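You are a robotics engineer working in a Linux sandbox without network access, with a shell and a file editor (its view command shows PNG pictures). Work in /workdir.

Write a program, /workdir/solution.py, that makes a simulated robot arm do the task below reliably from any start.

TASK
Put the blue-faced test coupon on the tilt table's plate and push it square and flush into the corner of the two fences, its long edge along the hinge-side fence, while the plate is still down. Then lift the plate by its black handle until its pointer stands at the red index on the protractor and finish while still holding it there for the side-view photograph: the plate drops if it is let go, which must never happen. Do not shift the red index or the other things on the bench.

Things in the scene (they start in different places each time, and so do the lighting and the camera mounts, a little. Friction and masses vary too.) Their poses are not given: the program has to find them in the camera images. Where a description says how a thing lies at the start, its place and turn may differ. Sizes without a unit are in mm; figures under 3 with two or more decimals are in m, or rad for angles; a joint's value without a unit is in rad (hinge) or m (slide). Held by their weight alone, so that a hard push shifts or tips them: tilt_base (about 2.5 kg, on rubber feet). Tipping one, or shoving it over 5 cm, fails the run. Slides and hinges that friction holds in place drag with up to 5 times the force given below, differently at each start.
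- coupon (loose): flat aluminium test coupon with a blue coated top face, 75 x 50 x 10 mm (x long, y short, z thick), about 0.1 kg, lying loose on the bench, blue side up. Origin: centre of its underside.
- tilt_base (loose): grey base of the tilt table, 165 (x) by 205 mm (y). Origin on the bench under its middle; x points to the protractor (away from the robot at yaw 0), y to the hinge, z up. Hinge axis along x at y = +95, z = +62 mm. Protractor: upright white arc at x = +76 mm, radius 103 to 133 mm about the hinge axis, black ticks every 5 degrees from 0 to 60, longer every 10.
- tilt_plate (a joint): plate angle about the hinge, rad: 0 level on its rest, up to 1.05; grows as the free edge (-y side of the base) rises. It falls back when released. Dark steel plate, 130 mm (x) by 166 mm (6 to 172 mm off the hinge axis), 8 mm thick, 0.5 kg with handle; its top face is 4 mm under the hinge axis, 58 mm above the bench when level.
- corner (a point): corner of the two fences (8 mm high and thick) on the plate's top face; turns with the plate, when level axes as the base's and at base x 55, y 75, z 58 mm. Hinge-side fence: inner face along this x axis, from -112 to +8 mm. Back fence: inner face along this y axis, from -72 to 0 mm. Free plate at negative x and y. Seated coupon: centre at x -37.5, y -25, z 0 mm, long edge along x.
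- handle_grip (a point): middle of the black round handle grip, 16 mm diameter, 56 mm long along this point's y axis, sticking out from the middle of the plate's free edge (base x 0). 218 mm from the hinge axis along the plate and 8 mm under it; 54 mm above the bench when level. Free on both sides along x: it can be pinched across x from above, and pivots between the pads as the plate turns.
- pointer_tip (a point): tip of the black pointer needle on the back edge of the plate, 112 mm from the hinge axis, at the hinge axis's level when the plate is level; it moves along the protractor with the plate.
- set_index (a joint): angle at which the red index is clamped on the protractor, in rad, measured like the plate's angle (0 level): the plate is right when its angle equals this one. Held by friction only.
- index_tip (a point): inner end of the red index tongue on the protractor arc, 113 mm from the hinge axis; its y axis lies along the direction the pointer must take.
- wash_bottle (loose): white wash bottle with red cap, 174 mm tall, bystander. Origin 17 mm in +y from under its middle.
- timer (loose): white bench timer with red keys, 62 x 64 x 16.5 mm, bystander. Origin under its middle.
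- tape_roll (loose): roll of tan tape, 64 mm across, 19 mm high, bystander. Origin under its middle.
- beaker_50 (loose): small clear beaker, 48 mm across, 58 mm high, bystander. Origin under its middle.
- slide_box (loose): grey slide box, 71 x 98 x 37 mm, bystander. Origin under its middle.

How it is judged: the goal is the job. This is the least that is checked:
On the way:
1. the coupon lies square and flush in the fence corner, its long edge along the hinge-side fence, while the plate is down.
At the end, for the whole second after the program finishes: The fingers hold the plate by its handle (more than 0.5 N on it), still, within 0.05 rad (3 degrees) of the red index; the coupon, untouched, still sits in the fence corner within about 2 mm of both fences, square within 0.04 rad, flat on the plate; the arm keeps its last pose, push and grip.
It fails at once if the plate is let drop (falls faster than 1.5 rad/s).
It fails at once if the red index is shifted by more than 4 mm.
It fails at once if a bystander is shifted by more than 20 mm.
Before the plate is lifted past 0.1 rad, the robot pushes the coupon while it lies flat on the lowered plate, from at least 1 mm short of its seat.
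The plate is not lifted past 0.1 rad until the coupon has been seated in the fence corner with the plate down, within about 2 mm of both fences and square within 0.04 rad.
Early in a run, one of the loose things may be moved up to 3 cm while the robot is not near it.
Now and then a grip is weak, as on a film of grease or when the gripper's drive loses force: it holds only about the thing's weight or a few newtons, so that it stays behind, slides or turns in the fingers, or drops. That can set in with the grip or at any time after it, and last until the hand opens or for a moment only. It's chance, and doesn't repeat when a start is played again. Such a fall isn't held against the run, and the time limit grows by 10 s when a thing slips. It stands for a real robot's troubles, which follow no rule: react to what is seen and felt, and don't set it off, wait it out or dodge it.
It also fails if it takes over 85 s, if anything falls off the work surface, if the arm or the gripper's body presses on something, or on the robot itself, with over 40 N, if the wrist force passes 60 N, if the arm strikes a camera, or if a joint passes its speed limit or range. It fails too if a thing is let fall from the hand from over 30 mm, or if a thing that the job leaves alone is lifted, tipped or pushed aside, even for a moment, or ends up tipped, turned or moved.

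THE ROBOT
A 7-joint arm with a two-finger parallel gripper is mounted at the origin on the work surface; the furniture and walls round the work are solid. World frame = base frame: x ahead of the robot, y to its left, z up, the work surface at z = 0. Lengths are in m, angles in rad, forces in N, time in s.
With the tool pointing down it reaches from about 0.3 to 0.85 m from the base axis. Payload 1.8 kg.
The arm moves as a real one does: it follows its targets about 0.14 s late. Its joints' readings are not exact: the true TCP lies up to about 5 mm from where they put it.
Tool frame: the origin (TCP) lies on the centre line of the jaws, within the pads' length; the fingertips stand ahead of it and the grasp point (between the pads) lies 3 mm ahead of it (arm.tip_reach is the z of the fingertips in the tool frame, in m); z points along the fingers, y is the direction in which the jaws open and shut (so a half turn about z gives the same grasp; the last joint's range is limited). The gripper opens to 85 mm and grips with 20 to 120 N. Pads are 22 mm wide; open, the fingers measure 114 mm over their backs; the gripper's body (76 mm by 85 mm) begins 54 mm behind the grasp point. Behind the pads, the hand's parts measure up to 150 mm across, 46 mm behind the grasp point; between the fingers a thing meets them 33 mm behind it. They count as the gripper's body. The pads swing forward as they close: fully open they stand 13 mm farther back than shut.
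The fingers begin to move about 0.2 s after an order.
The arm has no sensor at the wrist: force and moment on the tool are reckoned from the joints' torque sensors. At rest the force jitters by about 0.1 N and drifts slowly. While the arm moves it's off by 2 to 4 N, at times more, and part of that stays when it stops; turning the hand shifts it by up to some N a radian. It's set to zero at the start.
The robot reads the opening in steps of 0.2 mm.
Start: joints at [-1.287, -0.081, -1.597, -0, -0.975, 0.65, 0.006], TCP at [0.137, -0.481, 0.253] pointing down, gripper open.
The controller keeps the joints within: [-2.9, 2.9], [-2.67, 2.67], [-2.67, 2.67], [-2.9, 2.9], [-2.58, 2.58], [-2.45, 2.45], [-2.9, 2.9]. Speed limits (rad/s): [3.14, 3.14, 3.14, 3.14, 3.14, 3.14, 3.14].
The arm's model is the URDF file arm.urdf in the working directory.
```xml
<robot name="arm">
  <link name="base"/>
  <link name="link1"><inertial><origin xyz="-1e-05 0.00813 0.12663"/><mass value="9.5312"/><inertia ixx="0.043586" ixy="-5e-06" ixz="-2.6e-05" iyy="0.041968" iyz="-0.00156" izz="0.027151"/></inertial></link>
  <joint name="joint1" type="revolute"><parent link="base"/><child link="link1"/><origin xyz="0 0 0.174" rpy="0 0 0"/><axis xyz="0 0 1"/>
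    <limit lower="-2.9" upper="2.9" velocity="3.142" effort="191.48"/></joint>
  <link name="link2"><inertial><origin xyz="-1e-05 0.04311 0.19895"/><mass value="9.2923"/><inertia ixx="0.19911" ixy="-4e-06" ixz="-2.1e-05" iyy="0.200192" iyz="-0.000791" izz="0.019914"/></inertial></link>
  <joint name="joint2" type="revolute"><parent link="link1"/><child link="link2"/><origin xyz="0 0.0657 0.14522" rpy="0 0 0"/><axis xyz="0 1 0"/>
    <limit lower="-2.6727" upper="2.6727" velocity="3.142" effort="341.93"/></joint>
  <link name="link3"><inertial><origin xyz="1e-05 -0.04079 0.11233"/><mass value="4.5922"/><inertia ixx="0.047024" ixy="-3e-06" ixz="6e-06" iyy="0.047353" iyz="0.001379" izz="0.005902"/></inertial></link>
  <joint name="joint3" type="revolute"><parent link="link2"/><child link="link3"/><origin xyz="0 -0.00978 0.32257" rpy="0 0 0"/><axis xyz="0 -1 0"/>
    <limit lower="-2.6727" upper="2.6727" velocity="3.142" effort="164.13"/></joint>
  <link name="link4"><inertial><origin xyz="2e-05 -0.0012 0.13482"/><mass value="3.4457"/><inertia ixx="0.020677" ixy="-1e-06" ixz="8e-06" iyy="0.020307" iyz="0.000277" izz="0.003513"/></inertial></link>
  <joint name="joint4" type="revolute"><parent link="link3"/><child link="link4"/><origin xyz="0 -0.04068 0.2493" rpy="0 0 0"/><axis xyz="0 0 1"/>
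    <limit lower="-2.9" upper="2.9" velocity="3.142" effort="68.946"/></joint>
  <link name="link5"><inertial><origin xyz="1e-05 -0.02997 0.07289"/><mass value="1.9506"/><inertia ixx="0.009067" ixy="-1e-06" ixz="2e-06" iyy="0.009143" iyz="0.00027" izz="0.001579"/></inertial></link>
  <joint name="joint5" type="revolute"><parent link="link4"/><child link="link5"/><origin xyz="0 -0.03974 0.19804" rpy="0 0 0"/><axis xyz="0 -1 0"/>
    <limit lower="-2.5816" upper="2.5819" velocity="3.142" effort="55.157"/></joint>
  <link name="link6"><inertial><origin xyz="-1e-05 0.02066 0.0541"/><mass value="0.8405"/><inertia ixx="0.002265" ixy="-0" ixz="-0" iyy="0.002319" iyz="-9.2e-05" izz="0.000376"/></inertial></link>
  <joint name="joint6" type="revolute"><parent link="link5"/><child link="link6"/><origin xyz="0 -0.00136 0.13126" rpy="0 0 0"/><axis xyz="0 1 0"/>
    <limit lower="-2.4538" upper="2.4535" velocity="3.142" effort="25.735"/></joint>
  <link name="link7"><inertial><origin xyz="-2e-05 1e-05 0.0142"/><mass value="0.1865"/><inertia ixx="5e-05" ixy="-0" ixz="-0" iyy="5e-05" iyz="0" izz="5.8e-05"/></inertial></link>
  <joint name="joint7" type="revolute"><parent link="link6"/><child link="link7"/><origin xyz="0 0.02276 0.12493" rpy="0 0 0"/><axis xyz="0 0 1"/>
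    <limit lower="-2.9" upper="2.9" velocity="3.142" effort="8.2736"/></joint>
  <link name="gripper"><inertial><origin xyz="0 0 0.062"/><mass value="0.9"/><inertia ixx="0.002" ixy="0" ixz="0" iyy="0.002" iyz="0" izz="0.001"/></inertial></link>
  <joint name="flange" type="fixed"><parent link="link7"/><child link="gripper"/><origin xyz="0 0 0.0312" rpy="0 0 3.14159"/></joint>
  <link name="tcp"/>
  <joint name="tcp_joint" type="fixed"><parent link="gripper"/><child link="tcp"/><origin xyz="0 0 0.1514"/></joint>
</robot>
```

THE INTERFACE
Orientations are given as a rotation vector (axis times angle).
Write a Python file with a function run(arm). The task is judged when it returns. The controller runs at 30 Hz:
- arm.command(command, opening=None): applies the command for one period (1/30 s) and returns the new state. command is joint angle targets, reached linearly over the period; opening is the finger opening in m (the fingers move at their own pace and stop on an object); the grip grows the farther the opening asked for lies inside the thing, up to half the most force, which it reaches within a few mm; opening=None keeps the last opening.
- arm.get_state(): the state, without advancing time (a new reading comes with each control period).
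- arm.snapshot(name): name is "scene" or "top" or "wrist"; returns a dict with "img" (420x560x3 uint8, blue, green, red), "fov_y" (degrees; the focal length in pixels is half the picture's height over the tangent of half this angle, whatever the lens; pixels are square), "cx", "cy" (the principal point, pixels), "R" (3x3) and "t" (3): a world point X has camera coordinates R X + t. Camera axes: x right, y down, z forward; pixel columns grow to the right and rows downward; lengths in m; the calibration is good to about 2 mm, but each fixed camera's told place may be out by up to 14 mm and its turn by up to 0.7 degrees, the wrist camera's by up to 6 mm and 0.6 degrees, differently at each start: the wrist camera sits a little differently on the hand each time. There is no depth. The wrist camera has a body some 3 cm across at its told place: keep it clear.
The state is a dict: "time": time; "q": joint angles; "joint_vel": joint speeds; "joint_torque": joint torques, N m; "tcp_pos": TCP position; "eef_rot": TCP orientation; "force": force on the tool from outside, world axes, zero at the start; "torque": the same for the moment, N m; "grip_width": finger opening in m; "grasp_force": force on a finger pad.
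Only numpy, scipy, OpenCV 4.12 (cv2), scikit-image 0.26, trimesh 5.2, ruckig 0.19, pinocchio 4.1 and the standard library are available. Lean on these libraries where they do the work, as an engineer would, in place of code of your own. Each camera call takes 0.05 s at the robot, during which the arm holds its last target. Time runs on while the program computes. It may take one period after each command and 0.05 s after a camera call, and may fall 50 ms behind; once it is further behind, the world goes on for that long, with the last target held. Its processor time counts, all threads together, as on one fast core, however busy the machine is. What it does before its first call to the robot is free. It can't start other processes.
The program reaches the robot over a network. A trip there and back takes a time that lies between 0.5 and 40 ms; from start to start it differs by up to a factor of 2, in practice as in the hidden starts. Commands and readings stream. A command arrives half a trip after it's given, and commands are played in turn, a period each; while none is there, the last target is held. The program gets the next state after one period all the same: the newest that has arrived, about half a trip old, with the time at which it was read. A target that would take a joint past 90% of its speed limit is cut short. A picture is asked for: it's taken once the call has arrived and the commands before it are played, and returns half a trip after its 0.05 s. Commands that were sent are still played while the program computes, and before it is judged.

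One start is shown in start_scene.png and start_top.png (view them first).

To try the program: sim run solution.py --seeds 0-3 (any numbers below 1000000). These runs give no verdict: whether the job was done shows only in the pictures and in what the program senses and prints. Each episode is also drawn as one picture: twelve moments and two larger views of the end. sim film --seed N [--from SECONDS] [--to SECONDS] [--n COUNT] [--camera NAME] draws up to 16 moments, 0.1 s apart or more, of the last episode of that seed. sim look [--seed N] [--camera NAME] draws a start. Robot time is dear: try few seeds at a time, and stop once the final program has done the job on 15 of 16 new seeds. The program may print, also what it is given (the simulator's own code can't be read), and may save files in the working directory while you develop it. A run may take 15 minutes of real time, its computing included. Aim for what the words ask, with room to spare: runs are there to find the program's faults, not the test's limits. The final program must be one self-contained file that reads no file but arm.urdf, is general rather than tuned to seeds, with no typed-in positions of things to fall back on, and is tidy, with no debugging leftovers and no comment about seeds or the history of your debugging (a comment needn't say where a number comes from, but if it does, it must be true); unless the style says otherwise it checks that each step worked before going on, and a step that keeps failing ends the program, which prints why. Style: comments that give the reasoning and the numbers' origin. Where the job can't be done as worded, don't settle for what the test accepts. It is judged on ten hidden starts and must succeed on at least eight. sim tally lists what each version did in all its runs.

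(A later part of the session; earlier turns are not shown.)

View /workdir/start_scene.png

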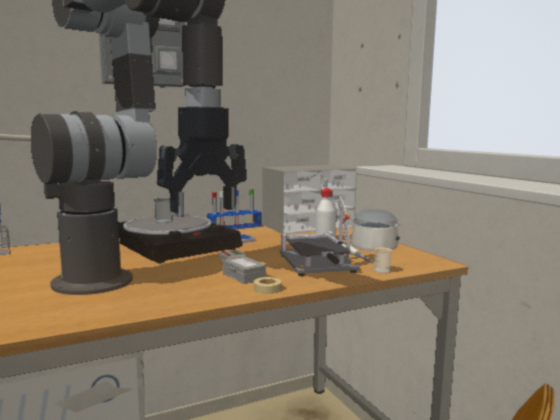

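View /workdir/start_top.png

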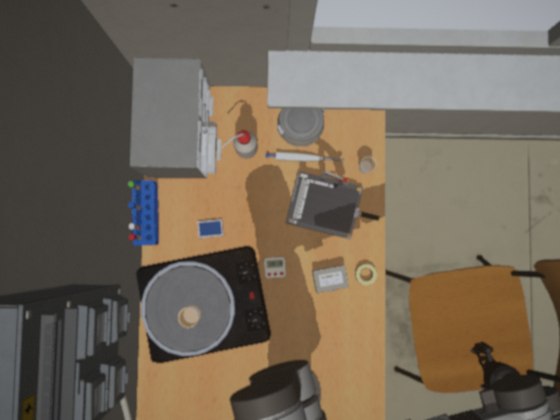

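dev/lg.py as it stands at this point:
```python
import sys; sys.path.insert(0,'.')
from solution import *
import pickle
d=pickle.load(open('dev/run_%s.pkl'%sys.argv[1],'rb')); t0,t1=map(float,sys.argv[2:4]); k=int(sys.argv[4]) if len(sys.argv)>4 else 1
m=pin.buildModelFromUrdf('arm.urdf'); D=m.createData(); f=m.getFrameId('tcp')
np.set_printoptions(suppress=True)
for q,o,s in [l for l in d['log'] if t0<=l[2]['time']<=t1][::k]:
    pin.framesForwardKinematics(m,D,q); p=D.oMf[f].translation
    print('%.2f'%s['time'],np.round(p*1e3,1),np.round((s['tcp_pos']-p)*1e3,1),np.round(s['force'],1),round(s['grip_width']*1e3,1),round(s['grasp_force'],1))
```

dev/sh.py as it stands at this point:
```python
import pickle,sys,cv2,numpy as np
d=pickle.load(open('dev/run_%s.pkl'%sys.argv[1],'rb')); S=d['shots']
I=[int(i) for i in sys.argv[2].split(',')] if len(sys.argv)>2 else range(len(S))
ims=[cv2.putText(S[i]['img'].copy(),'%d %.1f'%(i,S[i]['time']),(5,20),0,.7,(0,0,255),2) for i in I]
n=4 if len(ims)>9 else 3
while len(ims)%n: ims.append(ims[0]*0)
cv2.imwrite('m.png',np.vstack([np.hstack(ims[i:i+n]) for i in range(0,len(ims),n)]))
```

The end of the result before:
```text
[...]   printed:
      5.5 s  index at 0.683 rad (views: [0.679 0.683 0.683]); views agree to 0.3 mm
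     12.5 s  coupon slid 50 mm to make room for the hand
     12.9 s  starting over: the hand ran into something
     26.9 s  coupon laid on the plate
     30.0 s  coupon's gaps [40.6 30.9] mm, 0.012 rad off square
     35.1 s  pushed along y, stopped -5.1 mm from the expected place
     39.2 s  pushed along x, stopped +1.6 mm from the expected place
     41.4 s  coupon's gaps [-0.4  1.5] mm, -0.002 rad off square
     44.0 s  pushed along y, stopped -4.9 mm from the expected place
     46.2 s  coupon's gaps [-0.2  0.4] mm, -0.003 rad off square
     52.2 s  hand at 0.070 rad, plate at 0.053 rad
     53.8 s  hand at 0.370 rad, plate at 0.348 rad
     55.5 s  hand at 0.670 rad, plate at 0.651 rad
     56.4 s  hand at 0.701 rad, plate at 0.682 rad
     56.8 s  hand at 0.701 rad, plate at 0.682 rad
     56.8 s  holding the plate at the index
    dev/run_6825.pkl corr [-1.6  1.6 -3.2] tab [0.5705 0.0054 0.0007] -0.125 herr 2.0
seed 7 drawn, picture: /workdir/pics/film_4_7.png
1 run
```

```bash
cd /workdir; python dev/lg.py 6825 9.5 13.4 2; echo; python dev/lg.py 6825 18 21.5 2;echo; python dev/lg.py 6825 24.5 27.5 2;  python dev/sh.py 6825
```

```bash
cd /workdir; python dev/lg.py 6825 31 39.6 2; echo; python dev/lg.py 6825 49 57 3
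```

View /workdir/m.png

View /workdir/pics/film_4_7.png

```text
9.51 [499.7 176.5  46.2] [ 0.6  0.6 20.3] [-3.1  2.4  0.6] 16.0 0.0
9.57 [499.7 176.5  44.1] [-0.9  0.1 11.5] [-2.9  2.9 -1.1] 16.0 0.0
9.64 [499.7 176.5  44. ] [-1.8 -0.3  4. ] [-2.9  1.5  0.6] 16.0 0.0
9.71 [499.7 176.5  44. ] [-1.8 -0.3  0.7] [-3.7  0.4  0.5] 16.0 0.0
9.78 [499.7 176.5  44. ] [-0.5  0.2  0.5] [-3.6  0.5  0.4] 16.0 0.0
9.84 [499.7 176.5  44. ] [0.6 0.5 1.1] [-2.7  0.4  1. ] 16.0 0.0
9.91 [499.7 176.5  44. ] [0.6 0.3 0.9] [-2.9  0.5  0.9] 16.0 0.0
9.97 [499.7 176.5  43.2] [0.4 0.3 1.6] [-2.6  1.   0.7] 16.0 0.0
10.04 [499.7 176.5  42.4] [0.7 0.3 2.4] [-2.2  1.2  1.2] 16.0 0.0
10.11 [499.7 176.5  41.6] [0.7 0.2 2.6] [-3.1  1.6  0.9] 16.0 0.0
10.18 [499.7 176.5  40.8] [0.3 0.1 2.3] [-2.9  1.3 -0.5] 16.0 0.0
10.24 [499.7 176.5  40. ] [-0. -0.  2.] [-2.8  1.7 -0.9] 16.0 0.0
10.31 [499.7 176.5  39.2] [-0.2  0.1  1.9] [-2.9  1.6 -0.2] 16.0 0.0
10.38 [499.7 176.5  38.4] [-0.2  0.1  1.8] [-3.   1.3 -0.4] 16.0 0.0
10.44 [499.7 176.5  37.6] [-0.2  0.1  1.8] [-3.1  2.  -0.3] 16.0 0.0
10.51 [499.7 176.5  36.8] [-0.2  0.1  1.8] [-2.8  2.5 -0.2] 16.0 0.0
10.57 [499.7 176.5  36. ] [-0.2  0.1  1.8] [-3.1  2.2 -0.5] 16.0 0.0
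10.64 [499.7 176.5  35.2] [-0.2  0.1  1.8] [-2.5  2.1 -0.2] 16.0 0.0
10.71 [499.7 176.5  34.4] [-0.2  0.1  1.8] [-2.5  1.6  0.1] 16.0 0.0
10.78 [499.7 176.5  33.6] [-0.2  0.1  1.8] [-2.7  1.3  0.4] 16.0 0.0
10.84 [499.7 176.5  32.8] [-0.2  0.1  1.8] [-3.   1.9  0.5] 16.0 0.0
10.91 [499.7 176.5  32. ] [-0.1  0.1  2.2] [-3.9  1.5  1.6] 16.0 0.2
10.97 [499.7 176.5  34.1] [0.6 0.4 0. ] [-3.3  2.1  7.3] 16.0 3.2
11.04 [499.7 176.5  33.7] [0.9 0.5 0.4] [-3.7  2.2  9.9] 16.0 4.8
11.11 [499.7 176.5  33.1] [0.9 0.5 1. ] [-3.4  1.8  9.5] 16.0 4.6
11.18 [499.8 176.5  33.1] [0.9 0.4 1. ] [-3.3  2.1  9.6] 16.0 4.5
11.24 [500.9 177.9  33.1] [-0.2 -1.   1. ] [-3.3  2.   9.6] 16.0 4.6
11.31 [502.9 180.5  33.1] [-2.2 -3.6  1. ] [-3.4  1.6 11.9] 16.0 5.6
11.38 [504.9 183.2  33.1] [-4.2 -6.1  0.9] [-5.  -1.9 21.6] 16.0 10.7
11.44 [506.9 185.9  33.1] [-4.2 -6.9  0.9] [-4.3 -1.6 20.8] 16.0 10.3
11.51 [509.  188.5  33.1] [-4.2 -7.1  0.9] [-3.8 -1.9 19.8] 16.0 10.3
11.57 [511.  191.2  33.1] [-3.7 -7.   0.9] [-4.4 -3.5 19.6] 16.0 10.1
11.64 [513.1 193.9  33.1] [-3.4 -6.9  0.9] [-4.4 -2.6 21.6] 16.0 10.1
11.71 [515.1 196.5  33.1] [-3.1 -6.8  0.9] [-4.4 -2.  20.2] 16.0 9.9
11.78 [517.1 199.2  33.1] [-3.1 -6.8  1. ] [-4.1 -1.6 20.8] 16.0 10.2
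11.84 [519.2 201.9  33.1] [-3.1 -6.8  1. ] [-5.6 -1.8 19.9] 16.0 10.2
11.91 [521.2 204.5  33.1] [-3.1 -6.8  0.9] [-5.7 -1.7 19.8] 16.0 10.2
11.97 [523.3 207.2  33.1] [-3.1 -6.8  1. ] [-4.6 -1.5 19.7] 16.0 10.3
12.04 [525.3 209.9  33.1] [-3.1 -6.8  1. ] [-4.3 -1.9 20. ] 16.0 10.4
12.11 [527.3 212.5  33.1] [-3.1 -6.8  1. ] [-4.4 -2.5 20.6] 16.0 10.4
12.18 [529.3 215.1  33.1] [-3.  -6.7  1. ] [-5.1 -2.9 21. ] 16.0 10.5
12.24 [530.1 216.2  33.1] [-1.7 -5.1  1. ] [-3.8 -2.  21. ] 16.0 10.5
12.31 [530.1 216.2  33.1] [ 0.1 -2.7  1. ] [-4.5 -2.3 20.9] 16.0 10.6
12.38 [530.1 216.2  33.1] [ 1.2 -1.4  1. ] [-5.7 -2.  22.1] 16.0 10.8
12.44 [530.1 216.2  33.1] [ 1.6 -0.9  1. ] [-6.  -2.1 21.6] 16.0 10.7
12.51 [530.1 216.2  33.2] [ 1.7 -0.8  0.9] [-6.  -2.4 21.6] 16.0 10.6
12.57 [530.1 216.2  34.7] [ 1.7 -0.7 -0.6] [-5.9 -2.2 21.3] 16.0 10.5
12.64 [530.1 216.2  40.4] [ 1.7 -0.7 -6.3] [-5.1 -1.8 19.8] 16.0 9.7
12.71 [530.1 216.2  51.4] [  1.5  -0.8 -17.3] [-2.1 -1.2 13.3] 17.3 6.3
12.78 [530.1 216.2  67.8] [ -2.5  -2.  -33.6] [-1.7  2.1 -0.9] 26.9 0.0
12.84 [530.1 216.2  89.4] [ -8.  -4. -50.] [-3.9  1.8 -3.1] 36.8 0.0
12.91 [522.1 212.2  39.4] [ 1.2  0.3 15. ] [-5.4  1.7 -0.4] 46.7 0.0
12.97 [522.1 212.2  39.4] [12.6  5.1 26.3] [-0.7  3.3  7.6] 56.7 0.0
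13.04 [522.1 212.2  39.4] [ 9.6  3.9 14. ] [ 0.4  2.6 -0.4] 66.2 0.0
13.11 [522.1 212.2  39.4] [-3.1 -1.5  0.8] [-7.2 -0.4 -1.7] 73.8 0.0
13.18 [522.1 212.2  39.4] [-2.4 -0.9 -0.7] [-2.3  1.   0.4] 65.5 0.0
13.24 [522.1 212.2  39.4] [1.8 0.4 1.4] [-1.   1.6  0.5] 56.5 0.0
13.31 [522.1 212.2  39.4] [1.  0.5 0.6] [-2.3  1.   0.7] 55.8 0.0
13.38 [522.1 212.2  39.4] [ 0.4 -0.  -0. ] [-3.4  1.  -0.6] 55.8 0.0

18.01 [529.3 219.2  99.6] [-0.1 -1.1 18.7] [-4.7 -2.8  0.1] 85.0 0.0
18.07 [529.3 219.2  99. ] [-0.8 -1.4  8.8] [-6.  -2.7 -0.8] 85.0 0.0
18.14 [529.3 219.2  99. ] [-0.5 -1.3  3.5] [-6.  -2.7 -1.2] 85.0 0.0
18.21 [529.3 219.2  99. ] [ 0.4 -0.6  2.2] [-6.1 -3.5 -0.1] 85.0 0.0
18.27 [529.3 219.2  99. ] [1.3 0.1 2.4] [-5.2 -3.3  0.5] 85.0 0.0
18.34 [529.3 219.2  99. ] [1.5 0.2 2.2] [-5.1 -3.4  1. ] 85.0 0.0
18.41 [529.3 219.2  99. ] [0.9 0.1 1.5] [-5.2 -3.6  0.7] 85.0 0.0
18.54 [529.3 219.2  98.5] [0.5 0.2 1.4] [-5.3 -3.5  0.4] 85.0 0.0
18.61 [529.2 219.2  95.3] [0.5 0.1 4.4] [-5.4 -4.   0.3] 85.0 0.0
18.68 [528.9 219.3  89.3] [1.  0.2 9.9] [-5.9 -3.7  0.8] 85.0 0.0
18.74 [528.6 219.3  83.1] [ 1.8  0.5 13.5] [-5.2 -3.2  0.9] 85.0 0.0
18.81 [528.5 219.4  79.6] [ 1.4  0.4 11.6] [-4.2 -2.4  0.9] 85.0 0.0
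18.88 [528.5 219.4  79. ] [-0.3 -0.2  5.5] [-4.5 -2.9 -0.6] 85.0 0.0
18.94 [528.5 219.4  78.9] [-1.7 -0.7  0.7] [-6.5 -4.2 -1.1] 85.0 0.0
19.01 [528.5 219.4  77.4] [-1.6 -0.7  0.8] [-6.1 -4.2 -1.4] 85.0 0.0
19.07 [528.5 219.4  71.7] [-0.2 -0.1  7. ] [-5.3 -4.4 -0.8] 85.0 0.0
19.14 [528.5 219.4  61.2] [ 1.4  0.6 16.9] [-4.1 -4.4 -0.2] 85.0 0.0
19.21 [528.5 219.4  48.2] [ 2.5  1.1 25.5] [-4.3 -2.7  0.5] 85.0 0.0
19.27 [528.5 219.4  35.6] [ 2.3  1.  28.6] [-5.2 -1.6  1. ] 85.0 0.0
19.34 [528.5 219.4  26.2] [ 0.8  0.4 25. ] [-4.7 -2.3  1.7] 85.0 0.0
19.41 [528.5 219.4  21.9] [-0.6 -0.2 16.5] [-4.6 -2.7 -0.5] 85.0 0.0
19.48 [528.5 219.4  21. ] [-1.9 -0.7  7.1] [-3.9 -2.8 -1.2] 85.0 0.0
19.54 [528.5 219.4  21. ] [-2.5 -1.   1.3] [-5.6 -2.8 -2.2] 85.0 0.0
19.61 [528.5 219.4  21. ] [-1.5 -0.6 -0.1] [-6.7 -1.9 -1.1] 85.0 0.0
19.68 [528.5 219.4  21. ] [0.3 0.2 0.7] [-6.4 -1.4  0.4] 85.0 0.0
19.74 [528.5 219.4  21. ] [0.7 0.4 0.7] [-5.5 -1.9  0. ] 85.0 0.0
19.81 [528.5 219.4  20.6] [0.1 0.1 0.7] [-6.  -2.5 -1.1] 85.0 0.0
19.88 [528.5 219.4  19.8] [0.6 0.3 1.9] [-5.1 -2.5 -0.4] 85.0 0.0
19.94 [528.5 219.4  19. ] [1.1 0.5 2.8] [-5.5 -2.6 -0.4] 85.0 0.0
20.01 [528.5 219.4  18.2] [1.1 0.5 2.9] [-5.6 -2.3  0.5] 85.0 0.0
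20.07 [528.5 219.4  17.4] [0.6 0.3 2.5] [-4.6 -2.8  0.5] 85.0 0.0
20.14 [528.5 219.4  16.6] [0.2 0.1 2.1] [-5.3 -2.3  0.3] 85.0 0.0
20.21 [528.5 219.4  15.8] [0.1 0.1 1.9] [-4.4 -2.1  1.1] 85.0 0.0
20.27 [528.5 219.4  15. ] [0.1 0.1 1.9] [-3.9 -2.3 -0.1] 85.0 0.0
20.34 [528.5 219.4  14.2] [0.1 0.1 1.9] [-4.4 -2.6 -0.4] 85.0 0.0
20.41 [528.5 219.4  13.4] [0.1 0.1 1.8] [-4.6 -2.8  0.2] 85.0 0.0
20.48 [528.5 219.4  12.6] [0.1 0.1 1.8] [-5.  -2.6  0.7] 85.0 0.0
20.54 [528.5 219.4  11.8] [0.1 0.1 1.8] [-5.  -2.5  1.2] 85.0 0.0
20.61 [528.5 219.4  11. ] [0.1 0.1 1.8] [-4.7 -2.6  1. ] 85.0 0.0
20.68 [528.5 219.4  10.2] [0.  0.1 1.8] [-4.9 -2.7  1.1] 85.0 0.0
20.74 [528.5 219.4   9.4] [0.1 0.1 1.8] [-5.4 -3.6  1.6] 85.0 0.0
20.81 [528.5 219.4   8.6] [0.3 0.1 2.4] [-6.  -2.9  2.3] 85.0 0.4
20.88 [528.5 219.4  11.1] [ 0.5  0.2 -0.2] [-8.4 -3.4 11.1] 85.0 5.1
20.94 [528.5 219.4  12.4] [ 0.5  0.2 -1.5] [-8.6 -3.3 11.6] 85.0 5.5
21.01 [528.5 219.4  14.7] [ 0.5  0.2 -3.8] [-8.6 -3.1 10.9] 85.0 4.9
21.07 [528.5 219.4  15.5] [ 0.5  0.2 -4.6] [-8.6 -3.2 10.4] 85.0 4.7
21.14 [528.5 219.4  15.5] [ 0.4  0.2 -4.6] [-5.8 -2.3  5.7] 85.0 2.2
21.21 [528.5 219.4  15.5] [ 0.3  0.1 -4.5] [-4.  -2.1  3. ] 85.0 0.8
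21.27 [528.5 219.4  15.5] [-0.9 -0.5 -4.4] [-5.1 -2.5  1.6] 85.0 0.4
21.34 [528.5 219.4  15.5] [-1.2 -0.6 -4. ] [-3.9 -2.9 10.3] 83.7 6.7
21.41 [528.5 219.4  15.5] [ 0.8  0.  -1. ] [-5.7 -3.6 14.4] 75.1 6.9
21.48 [528.5 219.4  15.5] [1.9 0.7 0. ] [-2.1 -1.7 15.5] 73.0 79.6

24.51 [533.2  33.  131.7] [-3.2  0.9  3.7] [-5.8 -1.6 -1.1] 73.0 72.3
24.57 [539.2  32.2 124.7] [-9.2  1.5 10.7] [-6.2 -1.3 -0.9] 73.0 72.3
24.64 [546.3  31.2 116.4] [-14.9   1.9  16.9] [-7.2 -1.4  2.3] 73.0 72.3
24.71 [552.   30.5 109.7] [-16.4   1.9  16.1] [-6.2 -2.7  0.7] 73.0 72.3
24.77 [554.4  30.1 106.8] [-13.8   1.    9.9] [-4.8 -1.6  0.1] 73.0 72.3
24.84 [554.7  30.1 106.5] [-9.9  0.2  2.7] [-4.4 -2.9 -1.5] 73.0 72.3
24.91 [554.7  30.1 106. ] [-6.9 -0.4 -1. ] [-3.4 -2.2 -1. ] 73.0 72.3
24.98 [554.7  30.1 102.7] [-4.2 -0.4  1.9] [-4.1 -2.3  0.7] 73.0 72.3
25.04 [554.7  30.1  96.1] [-1.3 -0.2  9.4] [-6.3 -2.6 -0.3] 73.0 72.3
25.11 [554.7  30.1  88.6] [ 1.1 -0.  15.9] [-6.5 -2.2  0.7] 73.0 72.3
25.18 [554.7  30.1  83.3] [ 4.6  0.1 18.5] [-3.7 -1.6 -0.2] 73.0 72.3
25.24 [554.7  30.1  81.6] [ 4.7  0.2 13.6] [-4.4 -1.4  1.4] 73.0 72.3
25.31 [554.7  30.1  81.5] [ 1.1 -0.   5.6] [-5.3 -1.2  0.4] 73.0 72.3
25.38 [554.7  30.1  81.5] [-1.1 -0.2  1. ] [-5.3 -1.2 -0. ] 73.0 72.3
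25.44 [554.7  30.1  81.5] [-0.3 -0.1  0.4] [-5.2 -1.6  0.9] 73.0 72.3
25.51 [554.7  30.1  81.5] [ 1.  -0.1  1. ] [-5.6 -1.8  2.2] 73.0 72.3
25.57 [554.7  30.1  81.5] [ 0.9 -0.   0.8] [-5.5 -2.   2.2] 73.0 72.3
25.64 [554.7  30.1  80.7] [ 0.5 -0.1  1.3] [-5.7 -2.4  0.9] 73.0 72.3
25.71 [554.7  30.1  79.9] [ 0.5 -0.1  2. ] [-5.7 -2.4  1.3] 73.0 72.3
25.77 [554.7  30.1  79.1] [ 0.6 -0.1  2.4] [-6.  -2.4  0.7] 73.0 72.3
25.84 [554.7  30.1  78.3] [ 0.5 -0.1  2.5] [-5.5 -2.3  0.8] 73.0 72.3
25.91 [554.7  30.1  77.5] [ 0.2 -0.1  2.2] [-5.6 -1.8 -0.1] 73.0 72.3
25.98 [554.7  30.1  76.7] [ 0.  -0.1  2. ] [-5.9 -1.5 -0.2] 73.0 72.3
26.04 [554.7  30.1  75.9] [-0.  -0.1  1.9] [-6.3 -2.1 -0.1] 73.0 72.3
26.11 [554.7  30.1  75.1] [ 0.  -0.1  1.9] [-6.2 -2.1 -0.5] 73.0 72.3
26.18 [554.7  30.1  74.3] [ 0.  -0.1  1.8] [-6.9 -1.6 -0.4] 73.0 72.3
26.24 [554.7  30.1  73.5] [ 0.  -0.1  1.8] [-6.6 -1.1 -1. ] 73.0 72.3
26.31 [554.7  30.1  72.7] [-0.  -0.1  1.8] [-6.7 -1.3 -0.9] 73.0 72.3
26.38 [554.7  30.1  71.9] [ 0.  -0.1  2. ] [-7.4 -0.9  5.1] 73.0 75.7
26.44 [554.7  30.1  71.1] [ 0.1 -0.1  2.8] [-9.  -1.1  6.3] 73.0 76.5
26.51 [554.7  30.1  73.8] [ 0.2 -0.1 -0. ] [-10.8  -1.   11.1] 73.0 78.3
26.57 [554.7  30.1  73.8] [ 0.2 -0.1 -0. ] [-10.7  -0.7  12.2] 73.0 79.0
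26.64 [554.7  30.1  73.8] [ 0.2 -0.1 -0. ] [-10.8  -1.1  12.3] 73.0 79.0
26.71 [554.7  30.1  73.8] [ 0.2 -0.1 -0. ] [-10.9  -1.   12.3] 73.0 79.0
26.77 [554.7  30.1  73.8] [ 0.9  0.  -1.2] [-2.7 -0.6 -0.3] 78.8 0.0
26.84 [554.7  30.1  73.8] [-0.9 -0.2 -1.8] [-6.3 -1.1 -1.5] 84.8 0.0
26.91 [554.7  30.1  73.8] [ 1.2 -0.  -0.4] [-4.  -2.1  1.2] 85.0 0.0
26.98 [554.7  30.1  73.9] [ 0.4 -0.1 -1.2] [-4.6 -2.5 -0.5] 85.0 0.0
27.04 [554.7  30.1  75.4] [-0.9 -0.2 -3.2] [-5.8 -2.1 -0.6] 85.0 0.0
27.11 [554.7  30.1  81.1] [-0.2 -0.1 -8.1] [-5.  -1.6  0.8] 85.0 0.0
27.18 [554.7  30.1  92.1] [ -2.7  -0.3 -19.8] [-4.2 -1.1 -0.1] 85.0 0.0
27.24 [554.7  30.1 108.5] [ -6.9  -0.3 -33.9] [-6.4 -3.2 -2.6] 85.0 0.2
27.31 [554.7  30.1 129.8] [ -6.6  -0.2 -45. ] [-5.3 -1.5 -1.3] 85.0 0.0
27.38 [554.7  30.1 154.1] [ -4.4  -0.1 -52.7] [-4.2 -2.  -2.4] 85.0 0.0
27.44 [554.7  30.1 178.4] [ -3.8   0.  -57.1] [-5.8 -1.8 -1.3] 85.0 0.0
```

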